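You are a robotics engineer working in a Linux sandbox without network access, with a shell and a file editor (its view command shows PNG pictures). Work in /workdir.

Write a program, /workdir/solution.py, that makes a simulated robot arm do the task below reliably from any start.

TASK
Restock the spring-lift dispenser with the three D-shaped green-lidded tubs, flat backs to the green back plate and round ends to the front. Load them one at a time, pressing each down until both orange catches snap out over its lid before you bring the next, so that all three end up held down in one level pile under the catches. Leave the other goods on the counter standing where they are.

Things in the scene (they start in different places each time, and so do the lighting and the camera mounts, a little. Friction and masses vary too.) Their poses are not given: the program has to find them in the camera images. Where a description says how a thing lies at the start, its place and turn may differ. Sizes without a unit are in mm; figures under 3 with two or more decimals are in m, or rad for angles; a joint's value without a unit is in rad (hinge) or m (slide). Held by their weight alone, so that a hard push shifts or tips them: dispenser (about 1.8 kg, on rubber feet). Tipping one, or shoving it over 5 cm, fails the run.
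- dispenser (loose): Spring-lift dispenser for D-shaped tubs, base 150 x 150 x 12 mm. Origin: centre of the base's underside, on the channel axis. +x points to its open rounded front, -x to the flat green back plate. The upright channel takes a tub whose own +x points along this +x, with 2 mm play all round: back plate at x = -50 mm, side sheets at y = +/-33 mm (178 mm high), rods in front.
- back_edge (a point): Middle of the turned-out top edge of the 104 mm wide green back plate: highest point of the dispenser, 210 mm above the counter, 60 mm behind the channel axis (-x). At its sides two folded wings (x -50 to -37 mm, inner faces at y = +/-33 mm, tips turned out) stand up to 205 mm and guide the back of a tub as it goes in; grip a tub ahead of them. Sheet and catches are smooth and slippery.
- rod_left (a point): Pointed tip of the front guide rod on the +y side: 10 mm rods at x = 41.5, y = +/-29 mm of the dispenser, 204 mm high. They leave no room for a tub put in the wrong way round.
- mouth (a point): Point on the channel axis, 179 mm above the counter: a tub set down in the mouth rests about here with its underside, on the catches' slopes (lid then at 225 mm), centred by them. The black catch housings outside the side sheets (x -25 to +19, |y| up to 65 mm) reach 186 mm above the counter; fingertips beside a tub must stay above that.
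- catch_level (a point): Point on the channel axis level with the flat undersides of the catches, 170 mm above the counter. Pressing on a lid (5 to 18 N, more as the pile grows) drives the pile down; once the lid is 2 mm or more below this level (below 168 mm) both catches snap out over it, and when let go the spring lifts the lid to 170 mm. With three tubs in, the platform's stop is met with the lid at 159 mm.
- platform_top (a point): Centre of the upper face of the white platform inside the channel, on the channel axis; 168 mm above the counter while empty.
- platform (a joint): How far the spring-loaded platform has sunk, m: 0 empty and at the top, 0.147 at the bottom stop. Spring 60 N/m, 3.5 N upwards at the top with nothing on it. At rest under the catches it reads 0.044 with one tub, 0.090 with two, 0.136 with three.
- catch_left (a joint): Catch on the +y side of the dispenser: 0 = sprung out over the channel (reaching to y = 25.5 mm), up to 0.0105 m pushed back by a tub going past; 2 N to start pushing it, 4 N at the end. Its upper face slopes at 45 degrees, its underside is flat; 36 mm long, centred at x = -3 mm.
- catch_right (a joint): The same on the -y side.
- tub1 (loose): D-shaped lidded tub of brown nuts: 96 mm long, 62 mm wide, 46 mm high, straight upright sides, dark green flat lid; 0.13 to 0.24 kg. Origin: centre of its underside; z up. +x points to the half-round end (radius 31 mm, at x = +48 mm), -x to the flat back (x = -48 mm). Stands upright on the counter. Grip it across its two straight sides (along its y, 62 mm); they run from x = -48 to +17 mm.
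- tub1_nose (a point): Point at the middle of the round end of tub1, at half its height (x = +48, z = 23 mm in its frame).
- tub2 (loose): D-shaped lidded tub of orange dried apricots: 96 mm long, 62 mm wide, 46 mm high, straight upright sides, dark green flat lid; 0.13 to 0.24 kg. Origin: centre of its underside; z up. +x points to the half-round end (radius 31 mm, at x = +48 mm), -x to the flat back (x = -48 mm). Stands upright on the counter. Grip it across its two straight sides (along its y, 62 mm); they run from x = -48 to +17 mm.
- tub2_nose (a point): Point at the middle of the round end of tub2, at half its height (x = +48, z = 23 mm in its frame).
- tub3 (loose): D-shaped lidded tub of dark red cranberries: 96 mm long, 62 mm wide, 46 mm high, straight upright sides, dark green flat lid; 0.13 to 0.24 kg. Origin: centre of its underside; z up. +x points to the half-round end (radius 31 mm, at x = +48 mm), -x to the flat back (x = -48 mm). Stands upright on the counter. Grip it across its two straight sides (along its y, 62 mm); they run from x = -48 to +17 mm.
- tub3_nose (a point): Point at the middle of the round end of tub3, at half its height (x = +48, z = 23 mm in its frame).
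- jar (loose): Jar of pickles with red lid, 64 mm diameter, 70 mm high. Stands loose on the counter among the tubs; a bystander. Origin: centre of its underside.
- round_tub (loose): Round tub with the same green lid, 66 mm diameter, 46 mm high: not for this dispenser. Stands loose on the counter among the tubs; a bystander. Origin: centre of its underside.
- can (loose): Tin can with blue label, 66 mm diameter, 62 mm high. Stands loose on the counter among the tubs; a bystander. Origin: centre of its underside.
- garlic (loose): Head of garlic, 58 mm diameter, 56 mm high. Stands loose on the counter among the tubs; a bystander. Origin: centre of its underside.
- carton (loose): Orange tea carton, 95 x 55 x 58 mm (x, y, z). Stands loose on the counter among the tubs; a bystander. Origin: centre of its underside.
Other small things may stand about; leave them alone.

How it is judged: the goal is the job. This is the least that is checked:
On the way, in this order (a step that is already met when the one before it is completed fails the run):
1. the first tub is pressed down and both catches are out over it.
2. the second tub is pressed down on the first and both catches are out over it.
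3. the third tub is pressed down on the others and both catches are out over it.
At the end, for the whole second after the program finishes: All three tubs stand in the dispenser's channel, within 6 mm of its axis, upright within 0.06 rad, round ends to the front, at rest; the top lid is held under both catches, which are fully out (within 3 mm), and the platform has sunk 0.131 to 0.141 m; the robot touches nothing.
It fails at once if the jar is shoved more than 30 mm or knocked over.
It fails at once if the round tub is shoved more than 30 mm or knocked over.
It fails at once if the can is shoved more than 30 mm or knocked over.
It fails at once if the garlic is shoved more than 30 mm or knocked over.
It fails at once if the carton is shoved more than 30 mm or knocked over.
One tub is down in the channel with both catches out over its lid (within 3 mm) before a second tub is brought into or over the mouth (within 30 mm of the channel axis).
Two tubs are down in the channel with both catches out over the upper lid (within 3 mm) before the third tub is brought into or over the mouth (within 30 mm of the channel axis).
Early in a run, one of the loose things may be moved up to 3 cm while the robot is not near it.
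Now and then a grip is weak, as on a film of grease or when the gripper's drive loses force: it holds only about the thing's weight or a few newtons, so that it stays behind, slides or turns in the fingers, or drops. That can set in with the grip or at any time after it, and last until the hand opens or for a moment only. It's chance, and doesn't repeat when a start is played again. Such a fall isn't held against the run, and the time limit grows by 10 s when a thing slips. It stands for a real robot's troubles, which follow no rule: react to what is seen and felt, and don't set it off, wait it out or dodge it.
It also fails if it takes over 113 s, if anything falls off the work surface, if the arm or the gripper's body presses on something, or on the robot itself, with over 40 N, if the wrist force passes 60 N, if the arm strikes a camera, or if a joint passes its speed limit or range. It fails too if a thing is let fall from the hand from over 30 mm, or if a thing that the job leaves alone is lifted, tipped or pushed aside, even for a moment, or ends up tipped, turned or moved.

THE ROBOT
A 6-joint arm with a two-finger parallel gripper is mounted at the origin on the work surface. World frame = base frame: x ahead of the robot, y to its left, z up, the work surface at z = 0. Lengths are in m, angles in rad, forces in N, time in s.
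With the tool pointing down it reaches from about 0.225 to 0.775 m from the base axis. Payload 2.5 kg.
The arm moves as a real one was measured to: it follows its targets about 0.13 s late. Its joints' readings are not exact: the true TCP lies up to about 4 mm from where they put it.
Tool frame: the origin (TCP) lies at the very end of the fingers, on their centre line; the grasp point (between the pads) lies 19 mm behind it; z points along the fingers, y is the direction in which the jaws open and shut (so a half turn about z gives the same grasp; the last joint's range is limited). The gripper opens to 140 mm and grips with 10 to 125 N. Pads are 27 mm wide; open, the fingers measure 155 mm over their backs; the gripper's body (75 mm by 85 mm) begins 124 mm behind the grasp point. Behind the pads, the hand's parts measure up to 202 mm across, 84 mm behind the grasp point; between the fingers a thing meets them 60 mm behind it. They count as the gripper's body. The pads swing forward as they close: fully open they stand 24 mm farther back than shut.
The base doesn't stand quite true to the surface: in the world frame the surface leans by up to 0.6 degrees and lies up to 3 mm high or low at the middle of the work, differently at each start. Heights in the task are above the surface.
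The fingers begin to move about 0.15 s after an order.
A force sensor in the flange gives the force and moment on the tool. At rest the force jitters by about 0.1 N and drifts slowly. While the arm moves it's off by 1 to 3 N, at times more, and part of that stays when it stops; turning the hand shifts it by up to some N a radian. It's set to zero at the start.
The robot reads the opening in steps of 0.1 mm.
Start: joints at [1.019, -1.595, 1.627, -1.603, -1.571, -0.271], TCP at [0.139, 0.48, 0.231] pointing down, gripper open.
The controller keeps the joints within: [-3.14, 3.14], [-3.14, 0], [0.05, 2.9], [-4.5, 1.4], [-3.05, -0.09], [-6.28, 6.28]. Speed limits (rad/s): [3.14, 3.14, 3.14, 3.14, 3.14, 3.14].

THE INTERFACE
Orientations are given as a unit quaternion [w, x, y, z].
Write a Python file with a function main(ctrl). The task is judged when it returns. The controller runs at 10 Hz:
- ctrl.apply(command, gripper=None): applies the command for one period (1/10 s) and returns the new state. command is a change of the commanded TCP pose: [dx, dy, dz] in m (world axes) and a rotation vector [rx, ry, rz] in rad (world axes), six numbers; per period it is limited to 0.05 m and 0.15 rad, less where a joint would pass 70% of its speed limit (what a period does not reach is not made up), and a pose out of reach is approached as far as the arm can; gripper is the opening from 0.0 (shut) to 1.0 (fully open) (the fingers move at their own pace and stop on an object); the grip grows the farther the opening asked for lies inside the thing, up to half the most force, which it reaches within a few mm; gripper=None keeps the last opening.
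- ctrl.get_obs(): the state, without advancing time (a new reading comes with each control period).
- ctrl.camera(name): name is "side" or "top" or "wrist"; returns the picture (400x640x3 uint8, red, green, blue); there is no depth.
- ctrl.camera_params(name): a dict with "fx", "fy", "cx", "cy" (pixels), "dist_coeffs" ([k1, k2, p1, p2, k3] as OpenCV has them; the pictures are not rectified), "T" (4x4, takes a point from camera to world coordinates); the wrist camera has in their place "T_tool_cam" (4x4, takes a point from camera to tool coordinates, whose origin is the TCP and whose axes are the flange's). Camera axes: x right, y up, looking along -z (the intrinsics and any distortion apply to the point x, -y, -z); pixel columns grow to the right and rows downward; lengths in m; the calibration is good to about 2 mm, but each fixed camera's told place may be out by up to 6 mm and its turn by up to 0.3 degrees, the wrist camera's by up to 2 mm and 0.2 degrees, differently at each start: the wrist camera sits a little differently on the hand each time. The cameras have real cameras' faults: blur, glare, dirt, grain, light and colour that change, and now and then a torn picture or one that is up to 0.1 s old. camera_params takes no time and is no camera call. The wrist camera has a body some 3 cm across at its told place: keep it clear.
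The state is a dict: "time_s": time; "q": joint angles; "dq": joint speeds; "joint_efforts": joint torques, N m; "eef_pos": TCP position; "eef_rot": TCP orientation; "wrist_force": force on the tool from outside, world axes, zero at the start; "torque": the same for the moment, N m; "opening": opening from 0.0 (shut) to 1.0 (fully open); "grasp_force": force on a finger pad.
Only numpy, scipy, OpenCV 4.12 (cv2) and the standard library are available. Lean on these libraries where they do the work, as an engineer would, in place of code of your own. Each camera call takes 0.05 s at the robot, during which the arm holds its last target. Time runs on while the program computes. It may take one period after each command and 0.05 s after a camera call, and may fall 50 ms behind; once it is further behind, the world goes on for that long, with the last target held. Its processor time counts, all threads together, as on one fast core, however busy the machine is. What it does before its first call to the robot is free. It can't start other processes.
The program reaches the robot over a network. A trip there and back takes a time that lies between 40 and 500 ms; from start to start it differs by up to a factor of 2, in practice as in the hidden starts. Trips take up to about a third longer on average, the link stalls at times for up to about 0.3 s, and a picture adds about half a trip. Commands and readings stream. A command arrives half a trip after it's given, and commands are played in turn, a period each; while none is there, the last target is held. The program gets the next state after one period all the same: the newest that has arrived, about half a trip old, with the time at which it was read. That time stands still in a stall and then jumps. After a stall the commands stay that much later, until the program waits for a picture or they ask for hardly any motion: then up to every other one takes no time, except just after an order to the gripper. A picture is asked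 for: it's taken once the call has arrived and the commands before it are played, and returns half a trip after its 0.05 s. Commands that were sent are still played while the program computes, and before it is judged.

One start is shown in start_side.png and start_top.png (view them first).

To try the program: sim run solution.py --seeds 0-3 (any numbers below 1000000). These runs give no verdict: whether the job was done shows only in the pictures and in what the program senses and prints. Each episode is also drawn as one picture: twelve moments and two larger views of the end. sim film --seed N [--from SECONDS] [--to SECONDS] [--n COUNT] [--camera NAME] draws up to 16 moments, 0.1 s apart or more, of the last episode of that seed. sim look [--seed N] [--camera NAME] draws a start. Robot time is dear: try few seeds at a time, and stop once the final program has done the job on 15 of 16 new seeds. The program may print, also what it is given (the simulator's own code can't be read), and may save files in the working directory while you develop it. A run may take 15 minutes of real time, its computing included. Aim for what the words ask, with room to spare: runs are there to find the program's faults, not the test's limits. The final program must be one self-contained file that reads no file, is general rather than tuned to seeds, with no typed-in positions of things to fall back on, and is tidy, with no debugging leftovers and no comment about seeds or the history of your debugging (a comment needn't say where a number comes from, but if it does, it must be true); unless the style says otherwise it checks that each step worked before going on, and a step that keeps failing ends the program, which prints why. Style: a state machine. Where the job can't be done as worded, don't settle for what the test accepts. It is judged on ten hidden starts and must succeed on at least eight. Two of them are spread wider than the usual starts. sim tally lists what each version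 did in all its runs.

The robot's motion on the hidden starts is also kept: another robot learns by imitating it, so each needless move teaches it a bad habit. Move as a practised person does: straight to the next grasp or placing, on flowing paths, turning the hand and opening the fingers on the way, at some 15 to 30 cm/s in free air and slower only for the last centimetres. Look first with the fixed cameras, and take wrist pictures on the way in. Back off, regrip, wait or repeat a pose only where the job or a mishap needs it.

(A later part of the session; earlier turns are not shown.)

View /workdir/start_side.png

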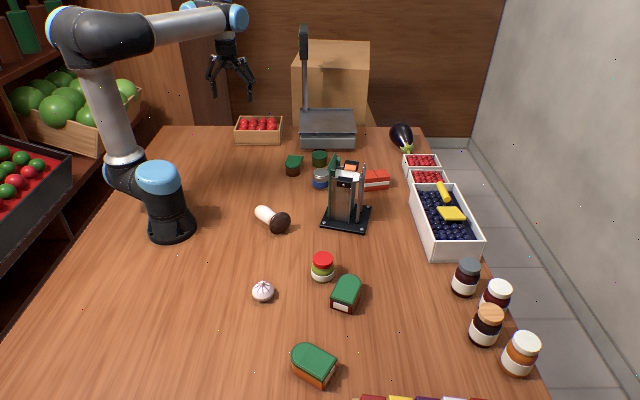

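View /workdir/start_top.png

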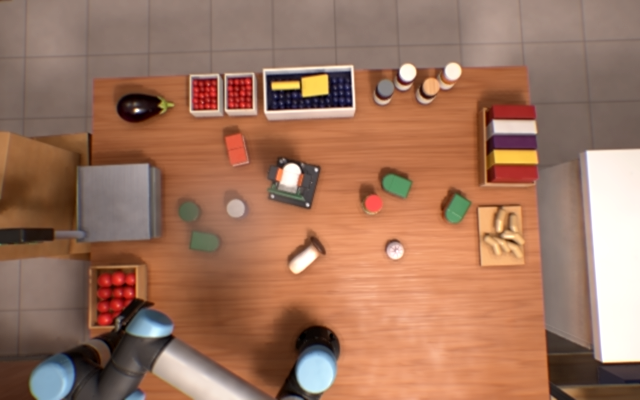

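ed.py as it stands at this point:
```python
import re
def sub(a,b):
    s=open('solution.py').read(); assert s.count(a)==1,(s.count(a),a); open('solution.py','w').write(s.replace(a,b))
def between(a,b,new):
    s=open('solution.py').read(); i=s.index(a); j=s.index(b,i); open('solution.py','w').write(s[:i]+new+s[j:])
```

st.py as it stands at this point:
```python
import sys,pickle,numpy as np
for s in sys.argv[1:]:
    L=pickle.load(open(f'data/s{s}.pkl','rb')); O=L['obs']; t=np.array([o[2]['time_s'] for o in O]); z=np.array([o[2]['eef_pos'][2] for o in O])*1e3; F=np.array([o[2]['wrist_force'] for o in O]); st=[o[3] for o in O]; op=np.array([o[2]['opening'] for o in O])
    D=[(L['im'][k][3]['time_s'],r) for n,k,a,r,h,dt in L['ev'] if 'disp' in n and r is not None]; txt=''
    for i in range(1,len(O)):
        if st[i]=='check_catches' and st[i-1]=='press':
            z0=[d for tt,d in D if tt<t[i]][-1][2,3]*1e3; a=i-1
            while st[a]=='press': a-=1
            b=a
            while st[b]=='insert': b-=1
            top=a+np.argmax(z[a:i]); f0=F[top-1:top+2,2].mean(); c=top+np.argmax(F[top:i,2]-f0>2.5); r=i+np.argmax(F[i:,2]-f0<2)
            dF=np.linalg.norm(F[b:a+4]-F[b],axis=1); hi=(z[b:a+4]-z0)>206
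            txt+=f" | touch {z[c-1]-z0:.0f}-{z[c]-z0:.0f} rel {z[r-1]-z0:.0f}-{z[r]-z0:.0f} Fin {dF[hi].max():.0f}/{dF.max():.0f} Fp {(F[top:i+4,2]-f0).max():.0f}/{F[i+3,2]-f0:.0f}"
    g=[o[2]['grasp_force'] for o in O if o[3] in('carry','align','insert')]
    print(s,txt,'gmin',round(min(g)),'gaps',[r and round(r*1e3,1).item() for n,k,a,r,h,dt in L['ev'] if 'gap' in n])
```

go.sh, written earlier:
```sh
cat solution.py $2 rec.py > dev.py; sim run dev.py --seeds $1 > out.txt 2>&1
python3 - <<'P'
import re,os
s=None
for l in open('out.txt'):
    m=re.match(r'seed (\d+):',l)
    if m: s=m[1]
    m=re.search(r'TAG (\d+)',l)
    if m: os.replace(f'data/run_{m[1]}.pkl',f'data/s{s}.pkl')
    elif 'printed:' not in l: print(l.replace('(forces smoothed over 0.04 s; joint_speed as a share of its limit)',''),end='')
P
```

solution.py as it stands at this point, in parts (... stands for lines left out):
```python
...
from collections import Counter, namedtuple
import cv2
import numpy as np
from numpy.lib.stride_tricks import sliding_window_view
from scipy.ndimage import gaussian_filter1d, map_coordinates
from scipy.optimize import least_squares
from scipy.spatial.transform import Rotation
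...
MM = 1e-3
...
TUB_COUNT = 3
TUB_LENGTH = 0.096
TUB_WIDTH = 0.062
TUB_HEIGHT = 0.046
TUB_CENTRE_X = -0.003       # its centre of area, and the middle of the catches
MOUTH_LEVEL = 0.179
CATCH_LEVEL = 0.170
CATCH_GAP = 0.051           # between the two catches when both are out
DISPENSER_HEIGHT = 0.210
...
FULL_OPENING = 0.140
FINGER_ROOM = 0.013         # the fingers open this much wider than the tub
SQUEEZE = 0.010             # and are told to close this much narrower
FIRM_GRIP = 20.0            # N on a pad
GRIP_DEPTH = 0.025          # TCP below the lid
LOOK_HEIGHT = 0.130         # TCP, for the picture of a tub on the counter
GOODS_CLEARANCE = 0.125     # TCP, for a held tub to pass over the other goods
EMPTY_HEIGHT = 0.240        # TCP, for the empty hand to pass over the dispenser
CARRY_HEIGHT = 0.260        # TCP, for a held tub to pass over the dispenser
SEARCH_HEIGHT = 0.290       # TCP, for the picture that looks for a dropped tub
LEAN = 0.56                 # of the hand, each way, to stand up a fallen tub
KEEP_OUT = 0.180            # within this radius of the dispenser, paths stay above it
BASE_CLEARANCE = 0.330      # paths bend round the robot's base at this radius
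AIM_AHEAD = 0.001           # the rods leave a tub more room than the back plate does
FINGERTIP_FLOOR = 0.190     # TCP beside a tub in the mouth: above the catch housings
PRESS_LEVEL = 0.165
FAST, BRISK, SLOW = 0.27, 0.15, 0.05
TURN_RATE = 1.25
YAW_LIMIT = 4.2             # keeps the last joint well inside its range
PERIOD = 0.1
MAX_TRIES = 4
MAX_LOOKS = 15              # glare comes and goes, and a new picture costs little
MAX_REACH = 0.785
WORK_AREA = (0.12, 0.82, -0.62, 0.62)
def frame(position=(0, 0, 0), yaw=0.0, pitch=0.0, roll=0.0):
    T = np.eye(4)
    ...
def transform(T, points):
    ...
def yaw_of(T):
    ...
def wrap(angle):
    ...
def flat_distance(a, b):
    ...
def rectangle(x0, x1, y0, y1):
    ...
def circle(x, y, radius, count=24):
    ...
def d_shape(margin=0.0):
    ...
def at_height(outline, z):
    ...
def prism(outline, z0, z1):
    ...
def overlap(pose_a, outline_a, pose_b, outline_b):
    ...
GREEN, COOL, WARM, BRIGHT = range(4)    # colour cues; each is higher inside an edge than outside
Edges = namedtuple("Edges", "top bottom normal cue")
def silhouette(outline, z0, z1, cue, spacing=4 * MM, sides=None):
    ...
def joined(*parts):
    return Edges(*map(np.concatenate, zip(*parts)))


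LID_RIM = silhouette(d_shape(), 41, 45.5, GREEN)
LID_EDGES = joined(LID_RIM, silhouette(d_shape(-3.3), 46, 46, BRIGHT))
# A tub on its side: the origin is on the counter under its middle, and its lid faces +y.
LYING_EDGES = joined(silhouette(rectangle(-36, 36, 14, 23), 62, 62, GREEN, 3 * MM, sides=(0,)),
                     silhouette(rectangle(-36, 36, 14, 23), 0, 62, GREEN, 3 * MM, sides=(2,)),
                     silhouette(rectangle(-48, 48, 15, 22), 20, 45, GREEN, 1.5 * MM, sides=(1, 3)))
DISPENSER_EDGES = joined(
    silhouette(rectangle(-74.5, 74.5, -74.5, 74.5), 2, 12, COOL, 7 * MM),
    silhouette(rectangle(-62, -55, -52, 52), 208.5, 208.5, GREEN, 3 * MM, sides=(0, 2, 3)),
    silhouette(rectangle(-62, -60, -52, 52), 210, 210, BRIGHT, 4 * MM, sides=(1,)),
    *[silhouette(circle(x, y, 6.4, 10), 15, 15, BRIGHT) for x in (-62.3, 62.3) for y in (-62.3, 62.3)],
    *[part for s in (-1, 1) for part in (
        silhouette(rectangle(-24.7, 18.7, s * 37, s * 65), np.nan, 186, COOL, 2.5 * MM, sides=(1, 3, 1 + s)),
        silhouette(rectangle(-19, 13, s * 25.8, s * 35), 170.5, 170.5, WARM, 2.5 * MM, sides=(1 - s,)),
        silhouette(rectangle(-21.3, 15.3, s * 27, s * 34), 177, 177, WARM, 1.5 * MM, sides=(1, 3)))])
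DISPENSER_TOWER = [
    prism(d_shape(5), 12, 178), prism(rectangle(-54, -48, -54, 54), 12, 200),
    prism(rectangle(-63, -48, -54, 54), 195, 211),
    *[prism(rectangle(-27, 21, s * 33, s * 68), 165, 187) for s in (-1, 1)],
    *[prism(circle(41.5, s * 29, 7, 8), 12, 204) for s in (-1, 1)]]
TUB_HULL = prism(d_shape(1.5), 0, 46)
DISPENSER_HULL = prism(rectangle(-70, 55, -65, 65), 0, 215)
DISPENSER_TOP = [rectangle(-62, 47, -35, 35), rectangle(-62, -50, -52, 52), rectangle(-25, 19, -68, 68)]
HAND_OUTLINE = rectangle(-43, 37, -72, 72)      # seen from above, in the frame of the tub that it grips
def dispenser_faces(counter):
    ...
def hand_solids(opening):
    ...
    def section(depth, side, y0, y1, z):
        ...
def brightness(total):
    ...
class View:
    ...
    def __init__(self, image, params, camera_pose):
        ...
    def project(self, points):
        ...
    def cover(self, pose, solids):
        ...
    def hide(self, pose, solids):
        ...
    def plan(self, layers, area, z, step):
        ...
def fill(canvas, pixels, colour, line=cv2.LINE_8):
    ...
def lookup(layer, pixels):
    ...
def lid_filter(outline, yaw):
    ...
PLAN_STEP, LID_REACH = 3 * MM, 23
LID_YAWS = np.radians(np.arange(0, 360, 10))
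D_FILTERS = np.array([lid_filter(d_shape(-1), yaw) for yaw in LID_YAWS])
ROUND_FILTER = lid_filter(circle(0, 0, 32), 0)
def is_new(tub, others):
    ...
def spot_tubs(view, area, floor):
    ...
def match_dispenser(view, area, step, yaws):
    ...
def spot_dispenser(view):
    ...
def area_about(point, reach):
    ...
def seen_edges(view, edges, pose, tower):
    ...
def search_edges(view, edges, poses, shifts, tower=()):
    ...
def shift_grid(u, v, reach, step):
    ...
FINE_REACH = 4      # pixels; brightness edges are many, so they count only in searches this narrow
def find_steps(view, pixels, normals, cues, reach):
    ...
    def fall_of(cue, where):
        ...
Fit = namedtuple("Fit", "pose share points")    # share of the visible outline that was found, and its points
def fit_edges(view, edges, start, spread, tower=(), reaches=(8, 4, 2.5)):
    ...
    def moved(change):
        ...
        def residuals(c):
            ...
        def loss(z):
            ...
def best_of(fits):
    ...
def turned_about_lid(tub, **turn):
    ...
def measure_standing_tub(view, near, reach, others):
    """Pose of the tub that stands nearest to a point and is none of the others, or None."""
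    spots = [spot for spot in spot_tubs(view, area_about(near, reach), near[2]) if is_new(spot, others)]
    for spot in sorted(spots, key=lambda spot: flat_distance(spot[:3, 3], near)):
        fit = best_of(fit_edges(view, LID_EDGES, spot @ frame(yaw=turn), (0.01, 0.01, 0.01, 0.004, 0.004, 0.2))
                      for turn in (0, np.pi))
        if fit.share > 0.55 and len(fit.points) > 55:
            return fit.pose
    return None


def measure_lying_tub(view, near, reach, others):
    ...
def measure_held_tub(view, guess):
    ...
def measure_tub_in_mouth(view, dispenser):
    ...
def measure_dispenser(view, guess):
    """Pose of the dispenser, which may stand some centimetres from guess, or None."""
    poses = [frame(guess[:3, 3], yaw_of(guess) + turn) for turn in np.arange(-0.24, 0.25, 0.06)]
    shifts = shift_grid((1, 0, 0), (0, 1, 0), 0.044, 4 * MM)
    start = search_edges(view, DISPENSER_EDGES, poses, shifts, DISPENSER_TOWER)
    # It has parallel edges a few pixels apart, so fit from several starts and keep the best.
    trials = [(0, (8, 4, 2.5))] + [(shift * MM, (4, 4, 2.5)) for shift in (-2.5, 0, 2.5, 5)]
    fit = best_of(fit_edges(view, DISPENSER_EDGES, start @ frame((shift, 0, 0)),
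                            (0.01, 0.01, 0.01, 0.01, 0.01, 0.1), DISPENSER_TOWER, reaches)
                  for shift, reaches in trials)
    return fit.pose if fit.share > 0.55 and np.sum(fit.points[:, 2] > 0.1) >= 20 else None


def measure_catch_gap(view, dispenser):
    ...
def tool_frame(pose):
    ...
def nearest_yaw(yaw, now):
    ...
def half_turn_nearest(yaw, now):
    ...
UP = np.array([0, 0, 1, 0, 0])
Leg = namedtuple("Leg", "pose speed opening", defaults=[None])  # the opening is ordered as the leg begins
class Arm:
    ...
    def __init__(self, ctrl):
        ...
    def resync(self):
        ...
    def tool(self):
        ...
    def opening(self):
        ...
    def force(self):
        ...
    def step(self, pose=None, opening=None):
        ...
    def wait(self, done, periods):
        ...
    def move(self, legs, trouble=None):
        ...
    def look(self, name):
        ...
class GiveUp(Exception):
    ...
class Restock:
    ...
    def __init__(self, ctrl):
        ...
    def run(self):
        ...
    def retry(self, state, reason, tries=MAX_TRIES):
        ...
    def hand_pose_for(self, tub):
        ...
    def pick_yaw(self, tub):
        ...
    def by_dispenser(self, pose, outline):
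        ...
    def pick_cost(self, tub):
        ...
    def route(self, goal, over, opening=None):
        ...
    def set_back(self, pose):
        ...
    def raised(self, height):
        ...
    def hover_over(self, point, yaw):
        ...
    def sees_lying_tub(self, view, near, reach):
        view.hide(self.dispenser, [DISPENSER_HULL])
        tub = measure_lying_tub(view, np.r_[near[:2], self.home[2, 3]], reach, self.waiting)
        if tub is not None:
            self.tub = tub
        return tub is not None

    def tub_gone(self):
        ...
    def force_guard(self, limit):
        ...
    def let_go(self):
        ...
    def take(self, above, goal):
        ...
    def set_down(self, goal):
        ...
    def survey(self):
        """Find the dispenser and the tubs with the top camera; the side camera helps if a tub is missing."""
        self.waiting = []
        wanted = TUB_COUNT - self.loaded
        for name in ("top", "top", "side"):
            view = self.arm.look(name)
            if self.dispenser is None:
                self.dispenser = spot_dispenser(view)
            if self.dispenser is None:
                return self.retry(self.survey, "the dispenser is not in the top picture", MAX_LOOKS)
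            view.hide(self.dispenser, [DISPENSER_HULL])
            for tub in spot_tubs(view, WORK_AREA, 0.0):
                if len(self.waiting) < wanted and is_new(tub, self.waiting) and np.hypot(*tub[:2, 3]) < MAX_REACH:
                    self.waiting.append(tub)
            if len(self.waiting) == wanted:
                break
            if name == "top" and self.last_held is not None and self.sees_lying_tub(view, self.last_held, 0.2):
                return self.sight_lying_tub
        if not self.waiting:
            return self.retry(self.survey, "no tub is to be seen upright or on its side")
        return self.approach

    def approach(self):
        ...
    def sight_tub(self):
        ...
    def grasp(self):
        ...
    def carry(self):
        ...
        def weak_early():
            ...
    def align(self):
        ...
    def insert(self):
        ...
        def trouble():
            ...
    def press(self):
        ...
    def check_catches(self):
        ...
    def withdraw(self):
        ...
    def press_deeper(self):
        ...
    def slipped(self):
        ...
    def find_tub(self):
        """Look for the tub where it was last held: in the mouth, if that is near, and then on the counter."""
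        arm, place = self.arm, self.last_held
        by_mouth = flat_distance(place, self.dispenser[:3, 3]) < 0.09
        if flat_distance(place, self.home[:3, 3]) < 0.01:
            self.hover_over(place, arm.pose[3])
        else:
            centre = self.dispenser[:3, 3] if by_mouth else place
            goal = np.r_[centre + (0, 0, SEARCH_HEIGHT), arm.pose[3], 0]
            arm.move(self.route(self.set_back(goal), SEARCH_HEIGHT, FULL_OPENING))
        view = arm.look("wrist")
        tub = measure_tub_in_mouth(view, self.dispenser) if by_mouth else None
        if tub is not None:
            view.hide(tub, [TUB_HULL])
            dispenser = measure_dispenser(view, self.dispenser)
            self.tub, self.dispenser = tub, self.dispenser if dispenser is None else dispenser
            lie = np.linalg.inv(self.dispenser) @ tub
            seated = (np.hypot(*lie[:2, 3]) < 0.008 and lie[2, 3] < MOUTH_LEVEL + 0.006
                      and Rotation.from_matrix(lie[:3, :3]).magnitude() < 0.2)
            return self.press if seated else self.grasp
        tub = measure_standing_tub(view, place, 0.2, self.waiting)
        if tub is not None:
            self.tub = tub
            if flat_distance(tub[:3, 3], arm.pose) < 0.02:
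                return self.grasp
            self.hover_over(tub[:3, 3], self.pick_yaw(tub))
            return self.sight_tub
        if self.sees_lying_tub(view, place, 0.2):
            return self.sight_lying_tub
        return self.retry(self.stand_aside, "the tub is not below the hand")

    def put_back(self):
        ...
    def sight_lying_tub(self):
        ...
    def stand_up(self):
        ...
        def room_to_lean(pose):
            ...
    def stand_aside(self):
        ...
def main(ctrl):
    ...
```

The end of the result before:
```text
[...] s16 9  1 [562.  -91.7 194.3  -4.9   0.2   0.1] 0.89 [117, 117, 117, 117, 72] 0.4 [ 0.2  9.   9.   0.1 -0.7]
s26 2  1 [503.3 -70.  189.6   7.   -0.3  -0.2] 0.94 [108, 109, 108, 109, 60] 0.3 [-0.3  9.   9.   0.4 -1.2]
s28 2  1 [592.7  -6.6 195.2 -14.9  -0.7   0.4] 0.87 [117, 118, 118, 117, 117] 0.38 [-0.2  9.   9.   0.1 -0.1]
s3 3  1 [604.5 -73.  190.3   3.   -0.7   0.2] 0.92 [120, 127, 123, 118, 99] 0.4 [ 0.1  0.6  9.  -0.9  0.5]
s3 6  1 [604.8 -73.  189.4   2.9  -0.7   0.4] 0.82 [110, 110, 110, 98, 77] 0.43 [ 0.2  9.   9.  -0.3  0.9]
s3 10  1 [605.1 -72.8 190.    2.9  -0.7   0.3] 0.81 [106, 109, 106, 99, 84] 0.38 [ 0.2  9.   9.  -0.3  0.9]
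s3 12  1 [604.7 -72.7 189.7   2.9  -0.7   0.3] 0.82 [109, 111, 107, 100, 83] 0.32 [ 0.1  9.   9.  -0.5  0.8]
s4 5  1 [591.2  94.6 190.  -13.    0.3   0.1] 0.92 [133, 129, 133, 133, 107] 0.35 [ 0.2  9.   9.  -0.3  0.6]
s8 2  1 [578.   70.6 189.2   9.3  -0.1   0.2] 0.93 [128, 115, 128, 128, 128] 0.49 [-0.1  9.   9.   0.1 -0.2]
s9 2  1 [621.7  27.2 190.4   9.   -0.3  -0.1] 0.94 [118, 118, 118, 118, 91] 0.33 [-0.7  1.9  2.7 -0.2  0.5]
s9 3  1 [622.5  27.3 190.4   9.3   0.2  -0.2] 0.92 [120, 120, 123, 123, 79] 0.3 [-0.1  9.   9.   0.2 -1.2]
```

```bash
cd /workdir; python3 - <<'E'
from ed import *
sub('rectangle(-62, -55, -52, 52), 208.5','rectangle(-62.3, -55, -52, 52), 208.5')
sub('rectangle(-62, -60, -52, 52), 210','rectangle(-62.3, -59.7, -52, 52), 210')
sub('(-2.5, 0, 2.5, 5)]','(-2.5, 0, 2.5)]')
E
bash go.sh 1002; python3 st.py 1002; python3 show.py 1002 | grep -e disp -e held; (cat ov2.py; echo "MODES=['ins','hover','mid']")>ov3.py; bash go.sh 6 ov3.py; python3 show.py 6 | grep -v -e disp -e held
```

```text
seed 1002: ran (40.34 s, 0.97 s of it while the program computed)
  peaks : {'wrist_N': 14.85, 'joint_speed': 0.54}
    12.8 s: tub 1 is under both catches
    25.2 s: tub 2 is under both catches
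    37.8 s: tub 3 is under both catches
seed 1002 drawn, picture: /workdir/pics/film_35_1002.png
1 run
1002  | touch 231-226 rel 167-174 Fin 2/9 Fp 9/5 | touch 232-226 rel 168-174 Fin 2/7 Fp 12/7 | touch 231-226 rel 171-178 Fin 3/11 Fp 11/7 gmin 62 gaps [51.3, 51.3, 51.3]
  2 held_tub [ -3.3   0.7 -21.5 179.9  -0.1  -0. ] [(0.9, 116, 0), (0.52, 64, 0)] 0.06s dq=0.005
  2 dispenser [616.7  -5.6   1.8  -3.6  -0.5  -0. ] [(0.82, 136, 113), (0.68, 115, 83)] 0.34s dq=0.005
  5 held_tub [ -2.2   0.6 -21.  179.9  -0.2  -0. ] [(0.52, 73, 0), (0.59, 83, 0)] 0.27s dq=0.003
  5 dispenser [616.2  -5.9   2.   -3.5  -0.2  -0.2] [(0.89, 139, 100), (0.7, 113, 70)] 0.34s dq=0.003
  8 held_tub [  -3.9    0.5  -21.8 -180.    -0.    -0. ] [(0.3, 42, 0), (0.37, 52, 0)] 0.39s dq=0.005
  8 dispenser [616.6  -6.1   2.1  -3.5  -0.3  -0.2] [(0.9, 150, 107), (0.69, 111, 66)] 0.36s dq=0.005
seed 6: stopped at 63.13 s: the force at the wrist passed 60 N (63.13 s, 2.63 s of it while the program computed)
  peaks : {'wrist_N': 72.28, 'joint_speed': 0.5}
    inject ins
    10.8 s: the tub slipped out of the hand
    21.0 s: tub 1 is under both catches
    inject hover
    29.6 s: the tub slipped out of the hand
    34.6 s: the tub has shifted too far in the fingers
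    50.6 s: tub 2 is under both catches
    inject mid
    58.2 s: the tub slipped out of the hand
seed 6 drawn, picture: /workdir/pics/film_36_6.png
1 run
Traceback (most recent call last):
  File "/workdir/show.py", line 10, in <module>
    L=pickle.load(open(f'data/s{s}.pkl','rb')); print(s,' '.join(L['tr']))
                  ~~~~^^^^^^^^^^^^^^^^^^^^^^^
FileNotFoundError: [Errno 2] No such file or directory: 'data/s6.pkl'
```

```bash
cd /workdir; a=$(sim film --seed 6 --from 57.4 --to 63.1 --n 12 --camera wrist | cut -d' ' -f2); b=$(sim film --seed 6 --from 10 --to 15 --n 8 --camera wrist | cut -d' ' -f2); python3 -c "
import cv2,numpy as np
cv2.imwrite('m.png',np.vstack([cv2.imread('$a'),cv2.imread('pics/film_36_6.png')[675:],cv2.imread('$b')]))"
```

View /workdir/m.png

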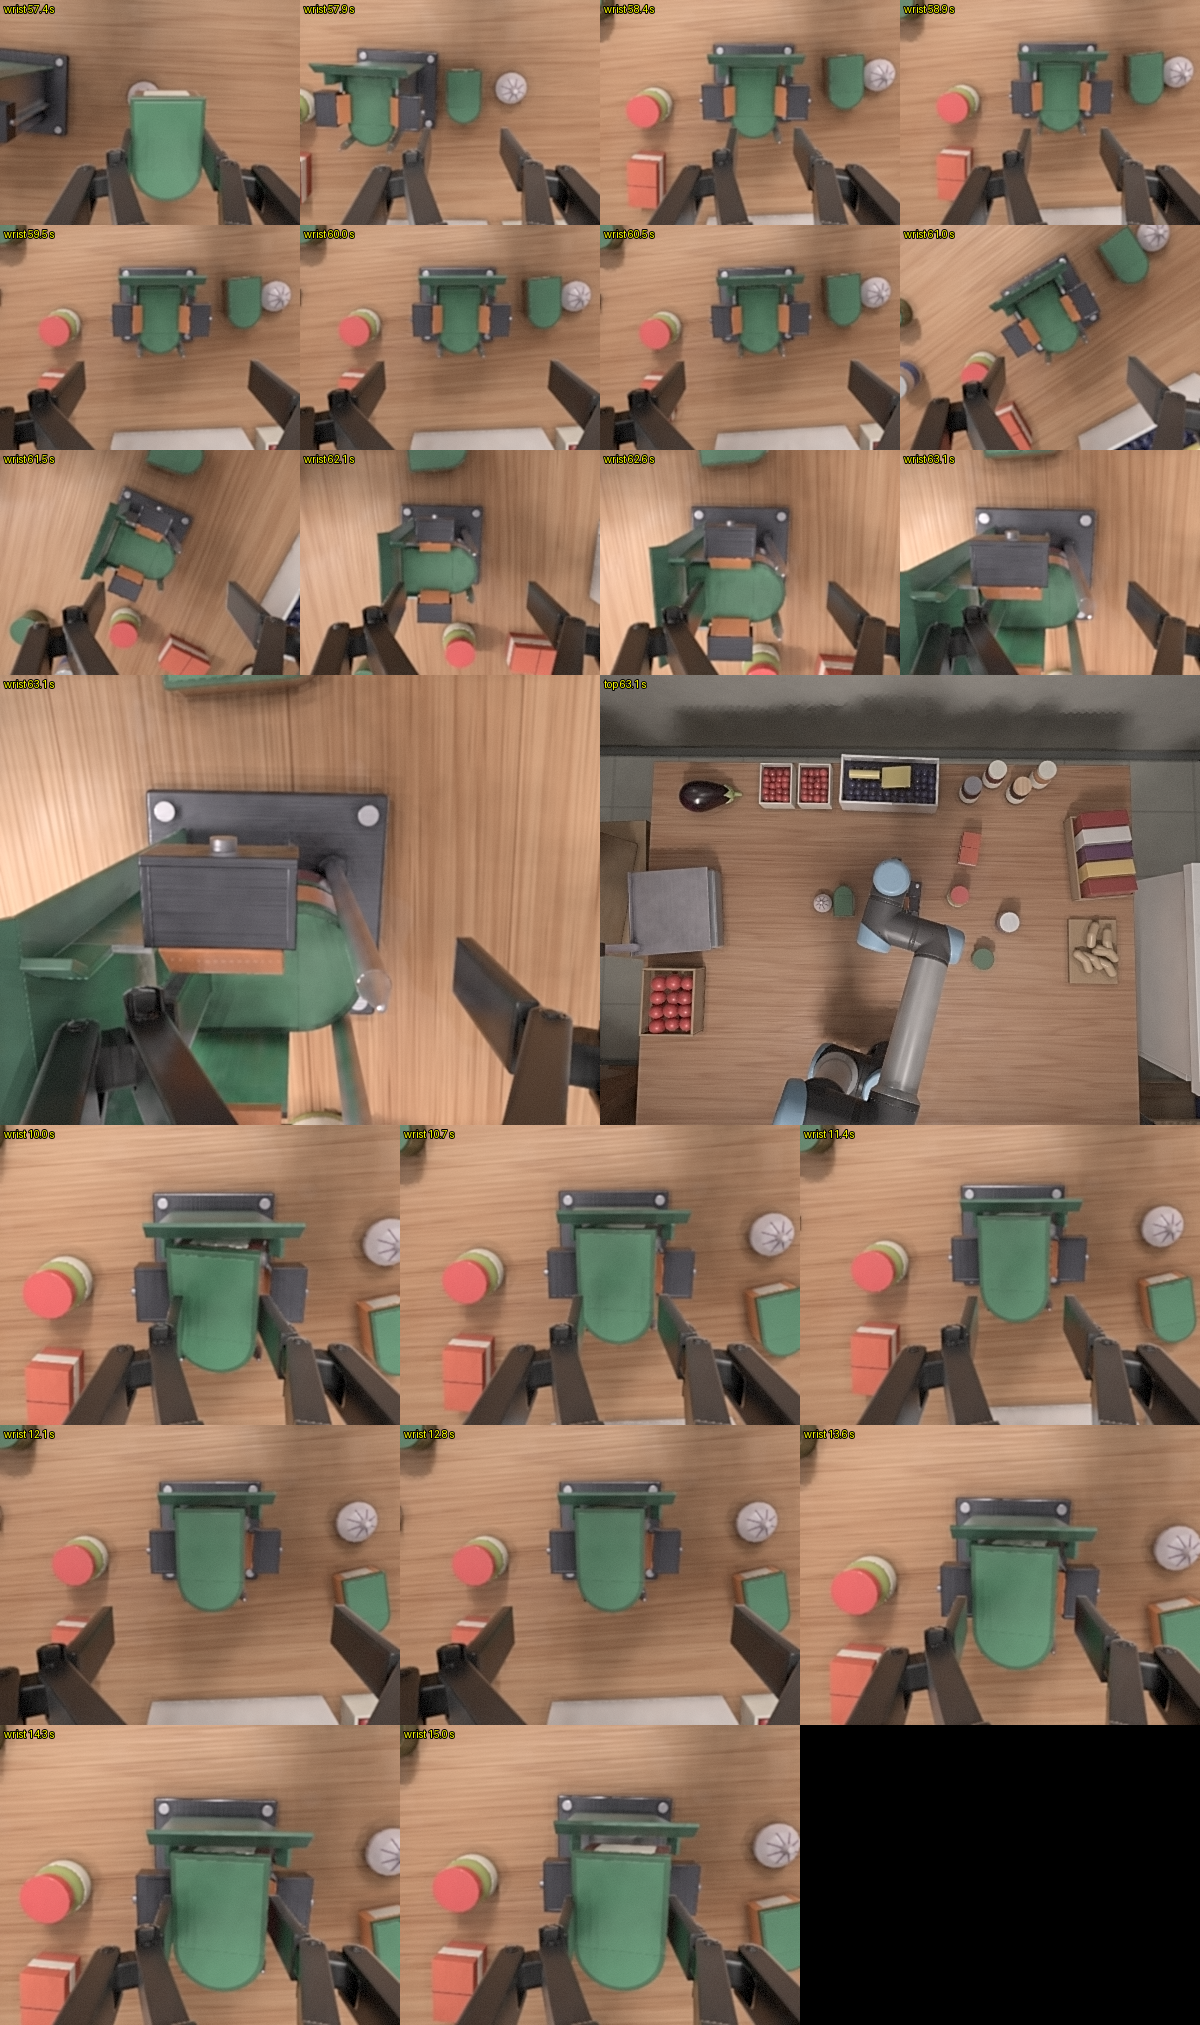

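```bash
cd /workdir; python3 - <<'E'
from ed import *
sub('if fit.share > 0.55 and len(fit.points) > 55:','if fit.share > 0.62 and len(fit.points) > 55 and abs(fit.pose[2, 3] - near[2]) < 0.018:')
sub('''        tub = measure_standing_tub(view, place, 0.2''','''        view.hide(self.dispenser, [DISPENSER_HULL])
        tub = measure_standing_tub(view, place, 0.2''')
E
(cat ov2.py; echo "MODES=[None,'mid',None]")>ov3.py; bash go.sh 6 ov3.py; python3 show.py 6 | grep -v -e disp -e held;  (cat ov2.py; echo "MODES=[None,'mid',None]")>ov3.py; bash go.sh 12 ov3.py; python3 show.py 12 | grep -v -e disp -e held
```

```text
seed 6: ran (48.25 s, 0.77 s of it while the program computed)
  peaks : {'wrist_N': 14.6, 'joint_speed': 0.5}
    13.1 s: tub 1 is under both catches
    inject mid
    19.4 s: the tub slipped out of the hand
    32.4 s: tub 2 is under both catches
    45.7 s: tub 3 is under both catches
seed 6 drawn, picture: /workdir/pics/film_37_6.png
1 run
6 survey@0.0 approach@0.0 sight_tub@1.9 grasp@2.1 carry@4.1 align@7.5 insert@7.7 press@10.0 check_catches@12.6 approach@12.8 sight_tub@15.0 grasp@15.2 carry@17.4 slipped@19.4 find_tub@19.4 sight_tub@22.0 grasp@22.2 carry@24.5 align@26.6 insert@26.8 press@29.3 check_catches@31.9 approach@32.1 sight_tub@35.1 grasp@35.3 carry@37.2 align@40.0 insert@40.2 press@42.6 check_catches@45.2 withdraw@45.4
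  1 standing_tub [ 334.4  356.     4.2 -177.7   -0.    -0. ] [(0.94, 131, 0), (0.51, 72, 0)] 0.06s dq=0.003
  3 catch_gap 0.051500000000000004 [] 0.00s dq=0.004
  4 standing_tub [632.1 208.6   1.5  10.5  -0.    0. ] [(1.0, 140, 0), (0.52, 73, 0)] 0.06s dq=0.001
  5 standing_tub [586.9 182.7  -0.1   8.2  -0.   -0. ] [(1.0, 140, 0), (0.59, 83, 0)] 0.05s dq=0.005
  6 standing_tub [586.7 181.4   1.3   8.3  -0.   -0. ] [(1.0, 140, 0), (0.56, 79, 0)] 0.05s dq=0.003
  8 catch_gap 0.051250000000000004 [] 0.00s dq=0.002
  9 standing_tub [486.3 449.6   4.3   8.7  -0.1  -0. ] [(0.95, 133, 0), (0.57, 80, 0)] 0.08s dq=0.003
  11 catch_gap 0.051250000000000004 [] 0.00s dq=0.003
seed 12: ran (54.79 s, 1.48 s of it while the program computed)
  peaks : {'wrist_N': 15.36, 'joint_speed': 0.3}
    12.6 s: tub 1 is under both catches
    inject mid
    19.1 s: the tub slipped out of the hand
    25.8 s: the tub slipped out of the hand
    38.9 s: tub 2 is under both catches
    52.2 s: tub 3 is under both catches
seed 12 drawn, picture: /workdir/pics/film_38_12.png
1 run
12 survey@0.0 approach@0.0 sight_tub@2.1 grasp@2.3 carry@4.3 align@6.6 insert@6.8 press@9.5 check_catches@12.1 approach@12.3 sight_tub@14.8 grasp@15.0 carry@16.9 slipped@19.1 find_tub@19.1 sight_tub@22.2 grasp@22.4 carry@24.9 slipped@25.8 find_tub@25.8 sight_tub@28.2 grasp@28.4 carry@30.8 align@33.0 insert@33.2 press@35.8 check_catches@38.4 approach@38.6 sight_tub@41.5 grasp@41.7 carry@43.7 align@46.4 insert@46.6 press@49.1 check_catches@51.7 withdraw@51.9
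  1 standing_tub [342.2 318.3  -0.9  -9.8   0.    0.1] [(1.0, 140, 0), (0.51, 72, 0)] 0.06s dq=0.005
  3 catch_gap 0.05 [] 0.00s dq=0.003
  4 standing_tub [ 590.7 -206.5    3.6   29.2   -0.    -0. ] [(0.99, 139, 0), (0.56, 78, 0)] 0.06s dq=0.003
  5 tub_in_mouth None [(0.32, 45, 0), (0.34, 47, 0)] 0.79s dq=0.004
  5 standing_tub [581.3 -90.2  -3.4   8.2   0.    0.1] [(1.0, 140, 0), (0.59, 83, 0)] 0.06s dq=0.004
  6 standing_tub [581.7 -88.    0.8   8.3  -0.    0. ] [(1.0, 140, 0), (0.59, 82, 0)] 0.09s dq=0.003
  7 standing_tub [581.3 -83.3   0.4   8.3  -0.    0. ] [(1.0, 140, 0), (0.59, 82, 0)] 0.06s dq=0.002
  8 standing_tub [581.1 -83.8   0.4   8.4  -0.    0. ] [(1.0, 140, 0), (0.56, 79, 0)] 0.11s dq=0.003
  10 catch_gap 0.05025 [] 0.00s dq=0.004
  11 standing_tub [ 382.7 -291.6    2.6  -69.4    0.     0. ] [(0.99, 138, 0), (0.49, 69, 0)] 0.06s dq=0.004
  13 catch_gap 0.0505 [] 0.00s dq=0.004
```

```bash
cd /workdir; awk 'length>120{print FNR}' solution.py; grep -n -i -e seed -e 'open(' -e debug solution.py; md5sum solution.py; for r in 2000-2007 2008-2015; do sim run solution.py --seeds $r | sed 's/(forces smoothed[^)]*)//' | grep -v -e printed: -e drawn -e 'tub [12] is'; done; python3 -c "
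import cv2,numpy as np,glob
F=[cv2.imread(glob.glob(f'pics/film_*_{s}.png')[0]) for s in range(2000,2016)]
T=[np.hstack([f[:225,:300],f[450:675,900:],cv2.resize(f[675:,:600],(300,225),interpolation=cv2.INTER_AREA)]) for f in F]
cv2.imwrite('m.png',np.vstack([np.hstack(T[i:i+2]) for i in range(0,16,2)]))"
```

View /workdir/m.png

```text
f2f3febe375f161a128248524ccd0f3d  solution.py
seed 2000: ran (42.12 s, 0.98 s of it while the program computed)
  peaks : {'wrist_N': 15.3, 'joint_speed': 0.49}
    39.5 s: tub 3 is under both catches
seed 2001: ran (22.28 s, 3.25 s of it while the program computed)
  peaks : {'wrist_N': 12.67, 'joint_speed': 0.45}
    5.0 s: the tub slipped out of the hand
    11.2 s: the dispenser is not in the wrist picture
    11.8 s: the dispenser is not in the wrist picture
    12.8 s: the dispenser is not in the wrist picture
    13.4 s: the dispenser is not in the wrist picture
    14.1 s: the dispenser is not in the wrist picture
    14.8 s: the dispenser is not in the wrist picture
    15.5 s: the dispenser is not in the wrist picture
    16.1 s: the dispenser is not in the wrist picture
    16.8 s: the dispenser is not in the wrist picture
    17.5 s: the dispenser is not in the wrist picture
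    18.1 s: the dispenser is not in the wrist picture
    18.7 s: the dispenser is not in the wrist picture
    19.3 s: the dispenser is not in the wrist picture
    20.0 s: the dispenser is not in the wrist picture
    Stopped with 0 of 3 tubs loaded: the dispenser is not in the wrist picture
seed 2002: ran (18.98 s, 3.4 s of it while the program computed)
  peaks : {'wrist_N': 10.05, 'joint_speed': 0.49}
    8.1 s: the dispenser is not in the wrist picture
    8.7 s: the dispenser is not in the wrist picture
    9.4 s: the dispenser is not in the wrist picture
    10.1 s: the dispenser is not in the wrist picture
    10.8 s: the dispenser is not in the wrist picture
    11.4 s: the dispenser is not in the wrist picture
    12.1 s: the dispenser is not in the wrist picture
    12.7 s: the dispenser is not in the wrist picture
    13.4 s: the dispenser is not in the wrist picture
    14.1 s: the dispenser is not in the wrist picture
    14.7 s: the dispenser is not in the wrist picture
    15.4 s: the dispenser is not in the wrist picture
    16.0 s: the dispenser is not in the wrist picture
    16.7 s: the dispenser is not in the wrist picture
    Stopped with 0 of 3 tubs loaded: the dispenser is not in the wrist picture
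seed 2003: ran (42.43 s, 0.56 s of it while the program computed)
  peaks : {'wrist_N': 18.35, 'joint_speed': 0.33}
    39.9 s: tub 3 is under both catches
seed 2004: ran (43.04 s, 0.72 s of it while the program computed)
  peaks : {'wrist_N': 15.3, 'joint_speed': 0.48}
    40.4 s: tub 3 is under both catches
seed 2005: ran (39.72 s, 0.75 s of it while the program computed)
  peaks : {'wrist_N': 12.7, 'joint_speed': 0.29}
    37.2 s: tub 3 is under both catches
seed 2006: ran (42.52 s, 0.72 s of it while the program computed)
  peaks : {'wrist_N': 15.83, 'joint_speed': 0.54}
    39.9 s: tub 3 is under both catches
seed 2007: ran (41.67 s, 0.76 s of it while the program computed)
  peaks : {'wrist_N': 11.48, 'joint_speed': 0.35}
    39.1 s: tub 3 is under both catches
8 run
seed 2008: ran (40.75 s, 0.59 s of it while the program computed)
  peaks : {'wrist_N': 15.78, 'joint_speed': 0.52}
    38.2 s: tub 3 is under both catches
seed 2009: ran (44.41 s, 1.02 s of it while the program computed)
  peaks : {'wrist_N': 13.93, 'joint_speed': 0.49}
    41.8 s: tub 3 is under both catches
seed 2010: ran (40.57 s, 0.78 s of it while the program computed)
  peaks : {'wrist_N': 14.52, 'joint_speed': 0.48}
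    38.0 s: tub 3 is under both catches
seed 2011: ran (41.79 s, 0.61 s of it while the program computed)
  peaks : {'wrist_N': 14.33, 'joint_speed': 0.51}
    39.2 s: tub 3 is under both catches
seed 2012: ran (41.43 s, 0.73 s of it while the program computed)
  peaks : {'wrist_N': 18.33, 'joint_speed': 0.48}
    38.9 s: tub 3 is under both catches
seed 2013: ran (41.48 s, 0.75 s of it while the program computed)
  peaks : {'wrist_N': 16.83, 'joint_speed': 0.49}
    38.9 s: tub 3 is under both catches
seed 2014: ran (43.93 s, 4.53 s of it while the program computed)
  peaks : {'wrist_N': 49.92, 'joint_speed': 0.36}
    11.3 s: the tub jammed in the mouth
    14.8 s: the tub jammed in the mouth
    18.2 s: the tub jammed in the mouth
    18.7 s: the tub has shifted too far in the fingers
    31.2 s: the dispenser is not in the wrist picture
    31.9 s: the dispenser is not in the wrist picture
    32.7 s: the dispenser is not in the wrist picture
    33.4 s: the dispenser is not in the wrist picture
    34.2 s: the dispenser is not in the wrist picture
    35.0 s: the dispenser is not in the wrist picture
    35.9 s: the dispenser is not in the wrist picture
    36.5 s: the dispenser is not in the wrist picture
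    37.4 s: the dispenser is not in the wrist picture
    38.2 s: the dispenser is not in the wrist picture
    39.0 s: the dispenser is not in the wrist picture
    39.8 s: the dispenser is not in the wrist picture
    40.6 s: the dispenser is not in the wrist picture
    41.5 s: the dispenser is not in the wrist picture
    Stopped with 0 of 3 tubs loaded: the dispenser is not in the wrist picture
seed 2015: ran (41.13 s, 0.69 s of it while the program computed)
  peaks : {'wrist_N': 13.13, 'joint_speed': 0.33}
    38.6 s: tub 3 is under both catches
8 run
```

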